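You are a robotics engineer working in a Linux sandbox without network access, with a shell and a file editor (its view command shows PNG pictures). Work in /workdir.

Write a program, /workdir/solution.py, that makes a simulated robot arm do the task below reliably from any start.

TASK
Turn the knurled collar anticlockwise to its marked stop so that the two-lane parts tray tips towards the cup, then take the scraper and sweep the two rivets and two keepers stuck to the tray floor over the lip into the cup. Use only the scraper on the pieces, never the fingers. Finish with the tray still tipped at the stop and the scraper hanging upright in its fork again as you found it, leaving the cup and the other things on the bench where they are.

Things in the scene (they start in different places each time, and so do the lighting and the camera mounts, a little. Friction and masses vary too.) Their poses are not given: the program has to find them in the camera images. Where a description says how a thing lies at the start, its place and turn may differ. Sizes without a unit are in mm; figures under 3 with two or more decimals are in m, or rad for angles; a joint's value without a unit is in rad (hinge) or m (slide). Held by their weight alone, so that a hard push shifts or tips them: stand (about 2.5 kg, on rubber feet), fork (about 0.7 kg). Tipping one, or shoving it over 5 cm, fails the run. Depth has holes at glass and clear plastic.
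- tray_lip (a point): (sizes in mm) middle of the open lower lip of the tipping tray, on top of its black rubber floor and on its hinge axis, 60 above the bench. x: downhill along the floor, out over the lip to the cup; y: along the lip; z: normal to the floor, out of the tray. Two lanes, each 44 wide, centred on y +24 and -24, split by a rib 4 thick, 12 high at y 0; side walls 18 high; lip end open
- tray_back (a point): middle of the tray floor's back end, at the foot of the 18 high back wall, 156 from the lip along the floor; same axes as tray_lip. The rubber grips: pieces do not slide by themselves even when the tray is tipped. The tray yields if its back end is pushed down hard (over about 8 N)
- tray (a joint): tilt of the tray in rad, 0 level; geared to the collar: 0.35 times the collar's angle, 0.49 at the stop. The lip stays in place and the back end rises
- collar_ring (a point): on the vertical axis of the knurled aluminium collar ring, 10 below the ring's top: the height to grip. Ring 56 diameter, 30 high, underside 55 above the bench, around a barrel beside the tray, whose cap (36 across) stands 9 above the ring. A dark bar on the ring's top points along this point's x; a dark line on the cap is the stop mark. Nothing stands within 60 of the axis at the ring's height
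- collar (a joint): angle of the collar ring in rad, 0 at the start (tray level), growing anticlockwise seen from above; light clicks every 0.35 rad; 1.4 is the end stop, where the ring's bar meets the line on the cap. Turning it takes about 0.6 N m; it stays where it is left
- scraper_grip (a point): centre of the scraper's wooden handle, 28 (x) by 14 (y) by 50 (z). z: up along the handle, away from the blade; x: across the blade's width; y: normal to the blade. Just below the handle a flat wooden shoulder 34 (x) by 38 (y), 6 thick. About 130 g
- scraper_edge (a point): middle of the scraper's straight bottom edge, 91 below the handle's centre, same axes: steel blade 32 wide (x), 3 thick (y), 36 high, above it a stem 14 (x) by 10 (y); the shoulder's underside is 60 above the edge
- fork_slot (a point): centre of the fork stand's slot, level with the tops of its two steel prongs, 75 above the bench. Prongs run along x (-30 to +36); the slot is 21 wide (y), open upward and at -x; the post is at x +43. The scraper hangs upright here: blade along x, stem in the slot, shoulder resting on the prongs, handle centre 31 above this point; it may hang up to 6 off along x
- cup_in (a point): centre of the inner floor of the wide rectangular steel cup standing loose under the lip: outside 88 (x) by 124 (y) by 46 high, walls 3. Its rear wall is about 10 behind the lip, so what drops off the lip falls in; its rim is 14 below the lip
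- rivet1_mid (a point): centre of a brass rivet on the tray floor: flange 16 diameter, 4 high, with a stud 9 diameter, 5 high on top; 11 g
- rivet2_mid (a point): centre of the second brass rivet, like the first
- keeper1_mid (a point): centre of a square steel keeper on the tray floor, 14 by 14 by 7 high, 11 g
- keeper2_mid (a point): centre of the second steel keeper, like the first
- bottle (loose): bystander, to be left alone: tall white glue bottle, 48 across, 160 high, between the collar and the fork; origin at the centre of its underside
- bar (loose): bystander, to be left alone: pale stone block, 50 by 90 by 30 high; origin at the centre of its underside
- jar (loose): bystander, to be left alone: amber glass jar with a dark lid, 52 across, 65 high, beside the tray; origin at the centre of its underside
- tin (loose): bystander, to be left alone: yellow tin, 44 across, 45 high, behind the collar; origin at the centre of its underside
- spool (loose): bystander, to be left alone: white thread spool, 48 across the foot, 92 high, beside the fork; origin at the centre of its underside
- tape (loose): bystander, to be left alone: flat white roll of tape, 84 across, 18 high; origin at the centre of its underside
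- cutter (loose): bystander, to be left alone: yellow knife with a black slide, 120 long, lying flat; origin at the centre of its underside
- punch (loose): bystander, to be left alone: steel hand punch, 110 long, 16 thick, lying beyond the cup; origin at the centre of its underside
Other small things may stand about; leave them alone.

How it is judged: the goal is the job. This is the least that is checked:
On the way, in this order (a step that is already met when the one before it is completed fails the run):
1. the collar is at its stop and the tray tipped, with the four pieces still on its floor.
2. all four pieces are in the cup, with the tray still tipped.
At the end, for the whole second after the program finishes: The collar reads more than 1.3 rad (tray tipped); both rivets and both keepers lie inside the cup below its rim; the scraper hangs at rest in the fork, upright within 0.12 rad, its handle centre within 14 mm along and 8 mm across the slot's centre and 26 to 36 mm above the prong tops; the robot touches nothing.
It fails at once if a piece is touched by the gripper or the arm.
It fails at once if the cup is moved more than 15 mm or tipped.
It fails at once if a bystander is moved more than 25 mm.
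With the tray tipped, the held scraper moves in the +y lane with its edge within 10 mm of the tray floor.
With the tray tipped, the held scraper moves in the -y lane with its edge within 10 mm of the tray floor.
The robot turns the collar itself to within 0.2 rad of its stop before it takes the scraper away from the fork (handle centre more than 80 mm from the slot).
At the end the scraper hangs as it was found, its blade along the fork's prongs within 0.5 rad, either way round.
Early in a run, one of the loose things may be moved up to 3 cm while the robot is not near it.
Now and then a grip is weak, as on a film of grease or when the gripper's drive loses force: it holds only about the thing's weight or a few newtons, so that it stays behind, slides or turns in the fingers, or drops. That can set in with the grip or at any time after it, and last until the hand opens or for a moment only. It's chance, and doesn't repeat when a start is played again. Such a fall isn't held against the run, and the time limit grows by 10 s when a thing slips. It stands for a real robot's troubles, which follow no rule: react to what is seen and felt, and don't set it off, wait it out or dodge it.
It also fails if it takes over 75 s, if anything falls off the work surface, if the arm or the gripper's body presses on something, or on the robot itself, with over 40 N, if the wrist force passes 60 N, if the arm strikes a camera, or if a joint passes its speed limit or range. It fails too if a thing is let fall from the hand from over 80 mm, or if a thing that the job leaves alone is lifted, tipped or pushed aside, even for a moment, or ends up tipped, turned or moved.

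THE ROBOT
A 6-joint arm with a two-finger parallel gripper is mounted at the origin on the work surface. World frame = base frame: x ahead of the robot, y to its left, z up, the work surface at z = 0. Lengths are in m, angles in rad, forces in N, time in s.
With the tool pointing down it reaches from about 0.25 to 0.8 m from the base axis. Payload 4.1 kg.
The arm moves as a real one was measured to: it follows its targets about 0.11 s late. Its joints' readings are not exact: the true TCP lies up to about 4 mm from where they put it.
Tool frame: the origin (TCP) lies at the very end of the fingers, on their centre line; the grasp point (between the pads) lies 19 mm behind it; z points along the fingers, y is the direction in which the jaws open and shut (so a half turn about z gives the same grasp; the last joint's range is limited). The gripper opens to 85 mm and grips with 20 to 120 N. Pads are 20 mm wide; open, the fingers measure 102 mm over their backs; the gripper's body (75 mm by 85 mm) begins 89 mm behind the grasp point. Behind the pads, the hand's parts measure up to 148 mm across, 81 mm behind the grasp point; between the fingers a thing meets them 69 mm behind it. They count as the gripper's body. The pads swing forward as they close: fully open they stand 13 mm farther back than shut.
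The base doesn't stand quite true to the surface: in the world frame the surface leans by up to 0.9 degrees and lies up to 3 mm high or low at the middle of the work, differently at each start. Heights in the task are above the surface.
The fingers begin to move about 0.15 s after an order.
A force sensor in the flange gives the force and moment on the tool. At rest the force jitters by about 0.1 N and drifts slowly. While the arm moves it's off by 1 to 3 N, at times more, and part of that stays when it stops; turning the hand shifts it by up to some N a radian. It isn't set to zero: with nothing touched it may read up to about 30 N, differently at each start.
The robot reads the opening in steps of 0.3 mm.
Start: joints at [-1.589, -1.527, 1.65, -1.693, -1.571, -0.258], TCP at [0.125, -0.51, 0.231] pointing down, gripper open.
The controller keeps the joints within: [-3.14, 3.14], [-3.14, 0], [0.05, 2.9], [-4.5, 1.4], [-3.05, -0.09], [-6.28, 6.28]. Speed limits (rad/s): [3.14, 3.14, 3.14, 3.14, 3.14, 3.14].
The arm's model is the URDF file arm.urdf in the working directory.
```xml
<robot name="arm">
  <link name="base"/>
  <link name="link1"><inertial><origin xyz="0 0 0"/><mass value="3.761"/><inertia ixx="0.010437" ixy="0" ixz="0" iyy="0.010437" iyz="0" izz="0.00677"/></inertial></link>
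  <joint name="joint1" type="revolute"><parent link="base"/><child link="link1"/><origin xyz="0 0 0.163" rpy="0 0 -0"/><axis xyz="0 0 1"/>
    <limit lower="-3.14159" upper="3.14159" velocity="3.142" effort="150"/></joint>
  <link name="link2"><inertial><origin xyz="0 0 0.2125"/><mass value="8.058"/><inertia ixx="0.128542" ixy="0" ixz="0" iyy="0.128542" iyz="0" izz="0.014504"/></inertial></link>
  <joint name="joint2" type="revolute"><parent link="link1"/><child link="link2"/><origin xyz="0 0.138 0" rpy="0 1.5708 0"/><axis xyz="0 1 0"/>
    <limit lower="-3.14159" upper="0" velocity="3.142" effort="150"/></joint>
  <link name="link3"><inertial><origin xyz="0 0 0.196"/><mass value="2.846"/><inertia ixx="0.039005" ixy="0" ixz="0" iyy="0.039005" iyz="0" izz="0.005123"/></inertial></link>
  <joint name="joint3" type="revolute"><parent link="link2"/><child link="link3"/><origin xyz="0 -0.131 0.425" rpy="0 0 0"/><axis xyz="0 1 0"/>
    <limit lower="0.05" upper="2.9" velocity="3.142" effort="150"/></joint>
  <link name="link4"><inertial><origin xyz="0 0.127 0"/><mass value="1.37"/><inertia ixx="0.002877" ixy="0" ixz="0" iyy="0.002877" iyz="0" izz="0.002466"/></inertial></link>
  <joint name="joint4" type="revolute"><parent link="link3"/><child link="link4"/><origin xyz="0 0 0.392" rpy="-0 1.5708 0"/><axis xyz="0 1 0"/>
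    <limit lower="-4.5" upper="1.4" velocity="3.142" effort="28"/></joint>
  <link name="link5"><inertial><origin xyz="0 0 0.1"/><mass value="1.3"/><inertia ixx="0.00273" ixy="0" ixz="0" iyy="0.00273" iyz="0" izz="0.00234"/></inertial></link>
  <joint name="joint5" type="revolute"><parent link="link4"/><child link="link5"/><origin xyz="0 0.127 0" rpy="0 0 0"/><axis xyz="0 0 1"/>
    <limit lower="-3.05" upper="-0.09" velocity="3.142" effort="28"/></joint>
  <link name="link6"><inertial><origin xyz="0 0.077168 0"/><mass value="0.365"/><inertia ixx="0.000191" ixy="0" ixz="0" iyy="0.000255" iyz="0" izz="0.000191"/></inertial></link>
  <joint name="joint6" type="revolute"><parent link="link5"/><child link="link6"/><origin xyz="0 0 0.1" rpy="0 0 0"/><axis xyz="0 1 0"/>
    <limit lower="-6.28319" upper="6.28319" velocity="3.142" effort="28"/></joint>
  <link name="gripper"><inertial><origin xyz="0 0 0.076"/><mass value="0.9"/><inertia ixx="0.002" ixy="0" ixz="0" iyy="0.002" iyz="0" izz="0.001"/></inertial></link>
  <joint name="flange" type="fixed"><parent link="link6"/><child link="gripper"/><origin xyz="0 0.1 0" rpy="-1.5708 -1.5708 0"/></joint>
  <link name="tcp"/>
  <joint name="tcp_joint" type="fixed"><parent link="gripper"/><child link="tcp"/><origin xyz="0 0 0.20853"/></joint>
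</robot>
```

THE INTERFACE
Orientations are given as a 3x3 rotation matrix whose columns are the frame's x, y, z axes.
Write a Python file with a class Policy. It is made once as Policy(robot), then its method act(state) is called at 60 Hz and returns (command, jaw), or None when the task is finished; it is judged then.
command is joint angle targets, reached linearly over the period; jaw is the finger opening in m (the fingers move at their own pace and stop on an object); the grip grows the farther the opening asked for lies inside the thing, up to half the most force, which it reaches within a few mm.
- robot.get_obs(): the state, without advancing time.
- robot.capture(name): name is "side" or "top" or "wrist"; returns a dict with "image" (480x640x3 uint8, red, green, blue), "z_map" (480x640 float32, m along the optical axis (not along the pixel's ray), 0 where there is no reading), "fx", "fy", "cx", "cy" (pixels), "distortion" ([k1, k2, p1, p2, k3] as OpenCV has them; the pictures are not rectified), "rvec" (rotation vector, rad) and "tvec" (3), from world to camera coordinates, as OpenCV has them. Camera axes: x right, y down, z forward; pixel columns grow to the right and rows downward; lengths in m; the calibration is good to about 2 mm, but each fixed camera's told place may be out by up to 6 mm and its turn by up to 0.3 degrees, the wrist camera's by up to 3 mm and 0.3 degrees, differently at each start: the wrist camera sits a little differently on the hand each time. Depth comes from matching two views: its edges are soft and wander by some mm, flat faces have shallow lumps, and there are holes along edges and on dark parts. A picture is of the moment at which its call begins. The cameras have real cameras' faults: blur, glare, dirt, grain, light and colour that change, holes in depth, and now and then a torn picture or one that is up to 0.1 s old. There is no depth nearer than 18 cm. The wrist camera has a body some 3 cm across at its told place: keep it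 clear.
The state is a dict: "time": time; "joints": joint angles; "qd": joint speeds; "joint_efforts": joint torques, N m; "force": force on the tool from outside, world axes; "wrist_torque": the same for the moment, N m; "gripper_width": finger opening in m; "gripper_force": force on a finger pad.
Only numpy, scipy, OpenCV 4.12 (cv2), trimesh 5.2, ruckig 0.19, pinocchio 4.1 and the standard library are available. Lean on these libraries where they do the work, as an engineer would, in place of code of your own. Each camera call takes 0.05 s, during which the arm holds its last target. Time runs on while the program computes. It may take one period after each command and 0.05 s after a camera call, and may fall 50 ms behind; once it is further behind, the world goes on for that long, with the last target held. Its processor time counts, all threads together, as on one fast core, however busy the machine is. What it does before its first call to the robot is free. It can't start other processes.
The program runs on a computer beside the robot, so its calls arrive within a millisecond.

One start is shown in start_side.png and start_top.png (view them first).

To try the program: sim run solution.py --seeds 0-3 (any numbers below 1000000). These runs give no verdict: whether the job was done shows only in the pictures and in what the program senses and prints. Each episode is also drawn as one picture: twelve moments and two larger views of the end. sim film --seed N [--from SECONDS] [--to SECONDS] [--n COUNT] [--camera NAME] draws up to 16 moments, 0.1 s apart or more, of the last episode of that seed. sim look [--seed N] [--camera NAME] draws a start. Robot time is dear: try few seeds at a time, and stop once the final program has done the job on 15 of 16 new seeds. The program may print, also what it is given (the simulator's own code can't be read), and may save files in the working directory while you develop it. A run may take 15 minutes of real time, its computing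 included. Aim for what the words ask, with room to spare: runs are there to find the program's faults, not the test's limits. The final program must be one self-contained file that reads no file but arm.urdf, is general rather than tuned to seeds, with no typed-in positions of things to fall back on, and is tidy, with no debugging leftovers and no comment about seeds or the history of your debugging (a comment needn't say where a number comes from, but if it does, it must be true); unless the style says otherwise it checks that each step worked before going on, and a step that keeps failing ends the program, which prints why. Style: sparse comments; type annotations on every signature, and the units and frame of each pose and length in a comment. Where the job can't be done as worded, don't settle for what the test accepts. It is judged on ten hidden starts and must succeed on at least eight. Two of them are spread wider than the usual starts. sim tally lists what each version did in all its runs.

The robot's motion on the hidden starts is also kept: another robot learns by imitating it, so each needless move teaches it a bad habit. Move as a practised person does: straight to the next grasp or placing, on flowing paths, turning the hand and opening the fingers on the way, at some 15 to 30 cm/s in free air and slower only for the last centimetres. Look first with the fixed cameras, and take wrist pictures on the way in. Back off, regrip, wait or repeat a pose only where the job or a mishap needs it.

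View /workdir/start_side.png

View /workdir/start_top.png

```bash
cd /workdir; ls -la; sim --help; sim run --help; sim look --help; sim film --help; nproc; python -V
```

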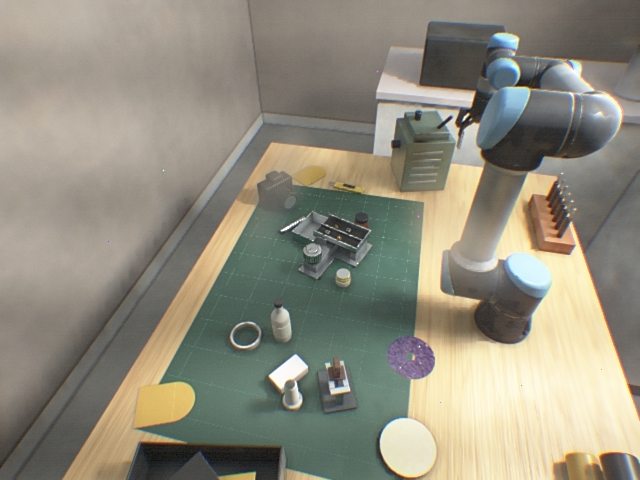

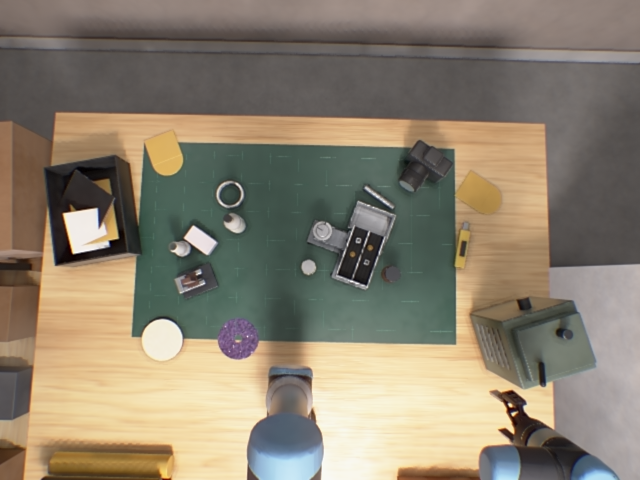

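```text
total 696
drwxr-xr-x  3 agent agent   4096 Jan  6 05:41 .
drwxr-xr-x 23 root  root    4096 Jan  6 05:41 ..
-rw-r--r--  1 agent agent   2854 Jan  1  1970 arm.urdf
drwxr-xr-x  2 agent agent   4096 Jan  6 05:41 pics
-rw-r--r--  1 agent agent 405476 Jan  1  1970 start_side.png
-rw-r--r--  1 agent agent 289517 Jan  1  1970 start_top.png
usage: sim [-h] {run,look,film,tally} ...

positional arguments:
  {run,look,film,tally}

options:
  -h, --help            show this help message and exit
usage: sim run [-h] [--seeds SEEDS] [--film] program

positional arguments:
  program

options:
  -h, --help     show this help message and exit
  --seeds SEEDS
  --film
usage: sim look [-h] [--seed SEED] [--camera CAMERA]

options:
  -h, --help       show this help message and exit
  --seed SEED
  --camera CAMERA
usage: sim film [-h] [--seed SEED] [--from START] [--to STOP] [--n N]
                [--camera CAMERA]

options:
  -h, --help       show this help message and exit
  --seed SEED
  --from START
  --to STOP
  --n N
  --camera CAMERA
4
Python 3.13.15
```

```bash
cd /workdir; mkdir -p dev data; cat > dev/cap.py <<'E'
import pickle, os, time, numpy as np
class Policy:
    def __init__(s, robot):
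        s.r=robot
        d={'obs':robot.get_obs()}
        for n in ['top','side','wrist']:
            d[n]=[robot.capture(n) for _ in range(2)]
        k=len(os.listdir('/workdir/data'))
        pickle.dump(d,open(f'/workdir/data/c{k}.pkl','wb'))
        print(k,d['obs'])
        for n in ['top','side','wrist']: print(n,{a:b for a,b in d[n][0].items() if a not in('image','z_map')})
    def act(s,st): return None
E
time sim run dev/cap.py --seeds 0-7; ls data pics
```

```text
seed 0: ran (1.6 s)
  peaks (forces smoothed over 0.04 s; joint_speed as a share of its limit): {'wrist_N': 0.02, 'joint_speed': 0.0}
  printed:
    0 {'time': 0.0, 'joints': array([-1.5891  , -1.527096,  1.649604, -1.6932  , -1.5708  , -0.258108]), 'qd': array([ 0.00067656, -0.00036406, -0.00180312, -0.00052256, -0.00132291,
           -0.00022573]), 'joint_efforts': array([-1.12799035e-01, -2.48570083e+01, -2.29986991e+01, -2.53808164e+00,
            9.16507376e-03,  1.87089340e-03]), 'force': array([  9.37114119,  18.22995128, -30.54911319]), 'wrist_torque': array([ 0.63899363, -0.02001047,  0.18495261]), 'gripper_force': 0.0, 'gripper_width': 0.08524999999999999}
    top {'fx': 392.58, 'fy': 392.03, 'cx': 317.79, 'cy': 239.69, 'distortion': array([-0.05533,  0.06123, -0.00026,  0.00124, -0.02078]), 'rvec': array([ 2.16024183, -2.17683629,  0.09948878]), 'tvec': array([-0.08584464,  0.5658083 ,  1.17783426])}
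    side {'fx': 390.7, 'fy': 390.15, 'cx': 324.14, 'cy': 242.49, 'distortion': array([-0.05513,  0.06234, -0.00062,  0.00087, -0.02063]), 'rvec': array([ 0.3562079 , -2.80877424,  1.16036456]), 'tvec': array([0.51932269, 0.2252902 , 1.07776189])}
    wrist {'fx': 430.88, 'fy': 430.48, 'cx': 320.5, 'cy': 241.64, 'distortion': array([-0.05332,  0.06138, -0.0001 ,  0.00027, -0.02009]), 'rvec': array([-0.37141604,  3.06619205,  0.38557183]), 'tvec': array([0.00834619, 0.4769474 , 0.55441548])}
seed 1: ran (1.6 s)
  peaks (forces smoothed over 0.04 s; joint_speed as a share of its limit): {'wrist_N': 0.03, 'joint_speed': 0.0}
  printed:
    1 {'time': 0.0, 'joints': array([-1.5891  , -1.527096,  1.649604, -1.6932  , -1.5708  , -0.258096]), 'qd': array([-3.79011640e-04,  2.96315644e-04, -1.36226912e-03, -7.18597546e-06,
            1.38932053e-03,  1.00661566e-03]), 'joint_efforts': array([ 3.43403755e-01, -2.52459019e+01, -2.29558787e+01, -2.52178386e+00,
            3.44718691e-02,  4.27633449e-03]), 'force': array([  2.77514026, -17.22327295,  -7.8732964 ]), 'wrist_torque': array([ 0.05181776, -0.01675596,  0.06725431]), 'gripper_force': 0.0, 'gripper_width': 0.08524999999999999}
    top {'fx': 392.58, 'fy': 392.03, 'cx': 317.79, 'cy': 239.69, 'distortion': array([-0.05533,  0.06123, -0.00026,  0.00124, -0.02078]), 'rvec': array([ 2.15028714, -2.19417286,  0.10234248]), 'tvec': array([-0.06379933,  0.56295045,  1.19867383])}
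    side {'fx': 390.7, 'fy': 390.15, 'cx': 324.14, 'cy': 242.49, 'distortion': array([-0.05513,  0.06234, -0.00062,  0.00087, -0.02063]), 'rvec': array([ 0.29881783, -2.81435117,  1.15908248]), 'tvec': array([0.52835871, 0.19691994, 1.10312633])}
    wrist {'fx': 430.88, 'fy': 430.48, 'cx': 320.5, 'cy': 241.64, 'distortion': array([-0.05332,  0.06138, -0.0001 ,  0.00027, -0.02009]), 'rvec': array([-0.37141591,  3.06619128,  0.38557209]), 'tvec': array([0.00834735, 0.47694641, 0.55441941])}
seed 2: ran (1.6 s)
  peaks (forces smoothed over 0.04 s; joint_speed as a share of its limit): {'wrist_N': 0.02, 'joint_speed': 0.0}
  printed:
    2 {'time': 0.0, 'joints': array([-1.5891  , -1.527096,  1.649604, -1.6932  , -1.5708  , -0.258096]), 'qd': array([-5.35077712e-04, -7.00225622e-04,  1.09555937e-03, -8.68043722e-05,
            9.44374793e-04, -9.75784266e-04]), 'joint_efforts': array([-2.20547975e-01, -2.47804474e+01, -2.30074954e+01, -2.54198781e+00,
            4.62034145e-03, -3.25747739e-03]), 'force': array([ -0.69870148,  -6.69129311, -26.17494164]), 'wrist_torque': array([ 0.10390825, -0.4032547 ,  0.10153034]), 'gripper_force': 0.0, 'gripper_width': 0.08524999999999999}
    top {'fx': 392.58, 'fy': 392.03, 'cx': 317.79, 'cy': 239.69, 'distortion': array([-0.05533,  0.06123, -0.00026,  0.00124, -0.02078]), 'rvec': array([ 2.19095147, -2.157583  ,  0.13115659]), 'tvec': array([-0.09828035,  0.56568309,  1.19557032])}
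    side {'fx': 390.7, 'fy': 390.15, 'cx': 324.14, 'cy': 242.49, 'distortion': array([-0.05513,  0.06234, -0.00062,  0.00087, -0.02063]), 'rvec': array([ 0.35069675, -2.79976709,  1.14210934]), 'tvec': array([0.53415437, 0.22484902, 1.10814261])}
    wrist {'fx': 430.88, 'fy': 430.48, 'cx': 320.5, 'cy': 241.64, 'distortion': array([-0.05332,  0.06138, -0.0001 ,  0.00027, -0.02009]), 'rvec': array([-0.37141581,  3.06619123,  0.38557213]), 'tvec': array([0.00834979, 0.47694007, 0.55442215])}
seed 3: ran (1.6 s)
  peaks (forces smoothed over 0.04 s; joint_speed as a share of its limit): {'wrist_N': 0.02, 'joint_speed': 0.0}
  printed:
    3 {'time': 0.0, 'joints': array([-1.5891  , -1.527096,  1.649604, -1.6932  , -1.5708  , -0.258096]), 'qd': array([-0.00038775,  0.00083112,  0.00068635,  0.00032519,  0.00054302,
           -0.00072091]), 'joint_efforts': array([-4.40028454e-01, -2.50233644e+01, -2.29823212e+01, -2.52676418e+00,
           -1.38664828e-02, -6.76588829e-04]), 'force': array([ 8.55724873, -0.12046953,  0.63104138]), 'wrist_torque': array([-0.01331732, -0.10830379,  0.07589261]), 'gripper_force': 0.0, 'gripper_width': 0.08524999999999999}
    top {'fx': 392.58, 'fy': 392.03, 'cx': 317.79, 'cy': 239.69, 'distortion': array([-0.05533,  0.06123, -0.00026,  0.00124, -0.02078]), 'rvec': array([ 2.19503344, -2.14514207,  0.0805286 ]), 'tvec': array([-0.07605869,  0.5413712 ,  1.20578638])}
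    side {'fx': 390.7, 'fy': 390.15, 'cx': 324.14, 'cy': 242.49, 'distortion': array([-0.05513,  0.06234, -0.00062,  0.00087, -0.02063]), 'rvec': array([ 0.32705581, -2.77278159,  1.20223983]), 'tvec': array([0.50651926, 0.22271806, 1.0828074 ])}
    wrist {'fx': 430.88, 'fy': 430.48, 'cx': 320.5, 'cy': 241.64, 'distortion': array([-0.05332,  0.06138, -0.0001 ,  0.00027, -0.02009]), 'rvec': array([-0.371416  ,  3.066192  ,  0.38557186]), 'tvec': array([0.00834735, 0.47694539, 0.55441751])}
seed 4: ran (1.6 s)
  peaks (forces smoothed over 0.04 s; joint_speed as a share of its limit): {'wrist_N': 0.02, 'joint_speed': 0.0}
  printed:
    5 {'time': 0.0, 'joints': array([-1.5891  , -1.527096,  1.649604, -1.6932  , -1.5708  , -0.258096]), 'qd': array([-0.00115178,  0.00033162, -0.00075652, -0.00030061, -0.00109672,
            0.00027025]), 'joint_efforts': array([ 2.78184808e-01, -2.53258036e+01, -2.29521598e+01, -2.51778492e+00,
            1.96131004e-02, -2.48466067e-03]), 'force': array([-21.19946422,  -1.69479142,  -6.45752076]), 'wrist_torque': array([-0.09926961,  0.58922203,  0.18466365]), 'gripper_force': 0.0, 'gripper_width': 0.08524999999999999}
    top {'fx': 392.58, 'fy': 392.03, 'cx': 317.79, 'cy': 239.69, 'distortion': array([-0.05533,  0.06123, -0.00026,  0.00124, -0.02078]), 'rvec': array([ 2.17536322, -2.15098638,  0.09641888]), 'tvec': array([-0.07597074,  0.56597422,  1.20239553])}
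    side {'fx': 390.7, 'fy': 390.15, 'cx': 324.14, 'cy': 242.49, 'distortion': array([-0.05513,  0.06234, -0.00062,  0.00087, -0.02063]), 'rvec': array([ 0.2834043 , -2.84315183,  1.15591644]), 'tvec': array([0.50731606, 0.21418914, 1.11055797])}
    wrist {'fx': 430.88, 'fy': 430.48, 'cx': 320.5, 'cy': 241.64, 'distortion': array([-0.05332,  0.06138, -0.0001 ,  0.00027, -0.02009]), 'rvec': array([-0.37141596,  3.0661912 ,  0.38557198]), 'tvec': array([0.00834719, 0.47694815, 0.55442007])}
seed 5: ran (1.6 s)
  peaks (forces smoothed over 0.04 s; joint_speed as a share of its limit): {'wrist_N': 0.03, 'joint_speed': 0.0}
  printed:
    4 {'time': 0.0, 'joints': array([-1.5891  , -1.527096,  1.649604, -1.6932  , -1.5708  , -0.258108]), 'qd': array([ 5.67228211e-04,  1.65004731e-03,  8.37255979e-05, -1.82851433e-03,
            1.40283431e-03, -3.84649039e-04]), 'joint_efforts': array([-1.84243625e-01, -2.46922034e+01, -2.30227144e+01, -2.54178897e+00,
            4.44211019e-03,  2.15216061e-03]), 'force': array([  4.26255043, -21.47515687,  -4.16616763]), 'wrist_torque': array([-1.45226958, -0.15019635, -0.72022149]), 'gripper_force': 0.0, 'gripper_width': 0.08524999999999999}
    top {'fx': 392.58, 'fy': 392.03, 'cx': 317.79, 'cy': 239.69, 'distortion': array([-0.05533,  0.06123, -0.00026,  0.00124, -0.02078]), 'rvec': array([ 2.15888954, -2.1936349 ,  0.1067599 ]), 'tvec': array([-0.07849378,  0.5540308 ,  1.18896875])}
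    side {'fx': 390.7, 'fy': 390.15, 'cx': 324.14, 'cy': 242.49, 'distortion': array([-0.05513,  0.06234, -0.00062,  0.00087, -0.02063]), 'rvec': array([ 0.29690588, -2.79305102,  1.15338085]), 'tvec': array([0.52131718, 0.21377962, 1.0948362 ])}
    wrist {'fx': 430.88, 'fy': 430.48, 'cx': 320.5, 'cy': 241.64, 'distortion': array([-0.05332,  0.06138, -0.0001 ,  0.00027, -0.02009]), 'rvec': array([-0.37141601,  3.06619124,  0.38557193]), 'tvec': array([0.00834875, 0.47694054, 0.5544196 ])}
seed 6: ran (1.6 s)
  peaks (forces smoothed over 0.04 s; joint_speed as a share of its limit): {'wrist_N': 0.04, 'joint_speed': 0.0}
  printed:
    6 {'time': 0.0, 'joints': array([-1.5891  , -1.527096,  1.649604, -1.6932  , -1.5708  , -0.258096]), 'qd': array([-0.0007806 ,  0.00111664,  0.00048943, -0.00107645, -0.00024228,
            0.00048653]), 'joint_efforts': array([ 2.41473294e-01, -2.51134739e+01, -2.29731445e+01, -2.52214118e+00,
            3.13589221e-02,  2.07093082e-03]), 'force': array([-9.60627631, 24.19012668,  2.71087496]), 'wrist_torque': array([ 0.76058387,  0.36581179, -0.62727727]), 'gripper_force': 0.0, 'gripper_width': 0.08524999999999999}
    top {'fx': 392.58, 'fy': 392.03, 'cx': 317.79, 'cy': 239.69, 'distortion': array([-0.05533,  0.06123, -0.00026,  0.00124, -0.02078]), 'rvec': array([ 2.19891984, -2.17110654,  0.07706072]), 'tvec': array([-0.09951362,  0.56585367,  1.20483499])}
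    side {'fx': 390.7, 'fy': 390.15, 'cx': 324.14, 'cy': 242.49, 'distortion': array([-0.05513,  0.06234, -0.00062,  0.00087, -0.02063]), 'rvec': array([ 0.33821734, -2.81873097,  1.18919793]), 'tvec': array([0.50585174, 0.24264775, 1.09626844])}
    wrist {'fx': 430.88, 'fy': 430.48, 'cx': 320.5, 'cy': 241.64, 'distortion': array([-0.05332,  0.06138, -0.0001 ,  0.00027, -0.02009]), 'rvec': array([-0.37141548,  3.06619119,  0.3855722 ]), 'tvec': array([0.00834717, 0.47694641, 0.55441889])}
seed 7: ran (1.6 s)
  peaks (forces smoothed over 0.04 s; joint_speed as a share of its limit): {'wrist_N': 0.02, 'joint_speed': 0.0}
  printed:
    7 {'time': 0.0, 'joints': array([-1.5891  , -1.527096,  1.649604, -1.6932  , -1.5708  , -0.258096]), 'qd': array([-3.63864114e-04,  2.38080656e-04, -4.61963104e-05, -2.72287643e-04,
            1.24197167e-03, -1.03150295e-03]), 'joint_efforts': array([-3.59759851e-01, -2.47022149e+01, -2.30181683e+01, -2.53438148e+00,
           -5.96196113e-03, -6.33077950e-03]), 'force': array([  5.07022484, -17.00209119,   1.90866948]), 'wrist_torque': array([-0.39657768, -0.13943642, -0.15125943]), 'gripper_force': 0.0, 'gripper_width': 0.08524999999999999}
    top {'fx': 392.58, 'fy': 392.03, 'cx': 317.79, 'cy': 239.69, 'distortion': array([-0.05533,  0.06123, -0.00026,  0.00124, -0.02078]), 'rvec': array([ 2.17816289, -2.11713438,  0.09737101]), 'tvec': array([-0.08153359,  0.55717121,  1.17458499])}
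    side {'fx': 390.7, 'fy': 390.15, 'cx': 324.14, 'cy': 242.49, 'distortion': array([-0.05513,  0.06234, -0.00062,  0.00087, -0.02063]), 'rvec': array([ 0.29382872, -2.81109576,  1.10271886]), 'tvec': array([0.51604316, 0.18242827, 1.09153167])}
    wrist {'fx': 430.88, 'fy': 430.48, 'cx': 320.5, 'cy': 241.64, 'distortion': array([-0.05332,  0.06138, -0.0001 ,  0.00027, -0.02009]), 'rvec': array([-0.37141627,  3.06619294,  0.38557179]), 'tvec': array([0.00834914, 0.47694882, 0.55442296])}
8 run
data:
c0.pkl
c1.pkl
c2.pkl
c3.pkl
c4.pkl
c5.pkl
c6.pkl
c7.pkl

pics:

real	0m12.661s
user	0m0.018s
sys	0m0.004s
```

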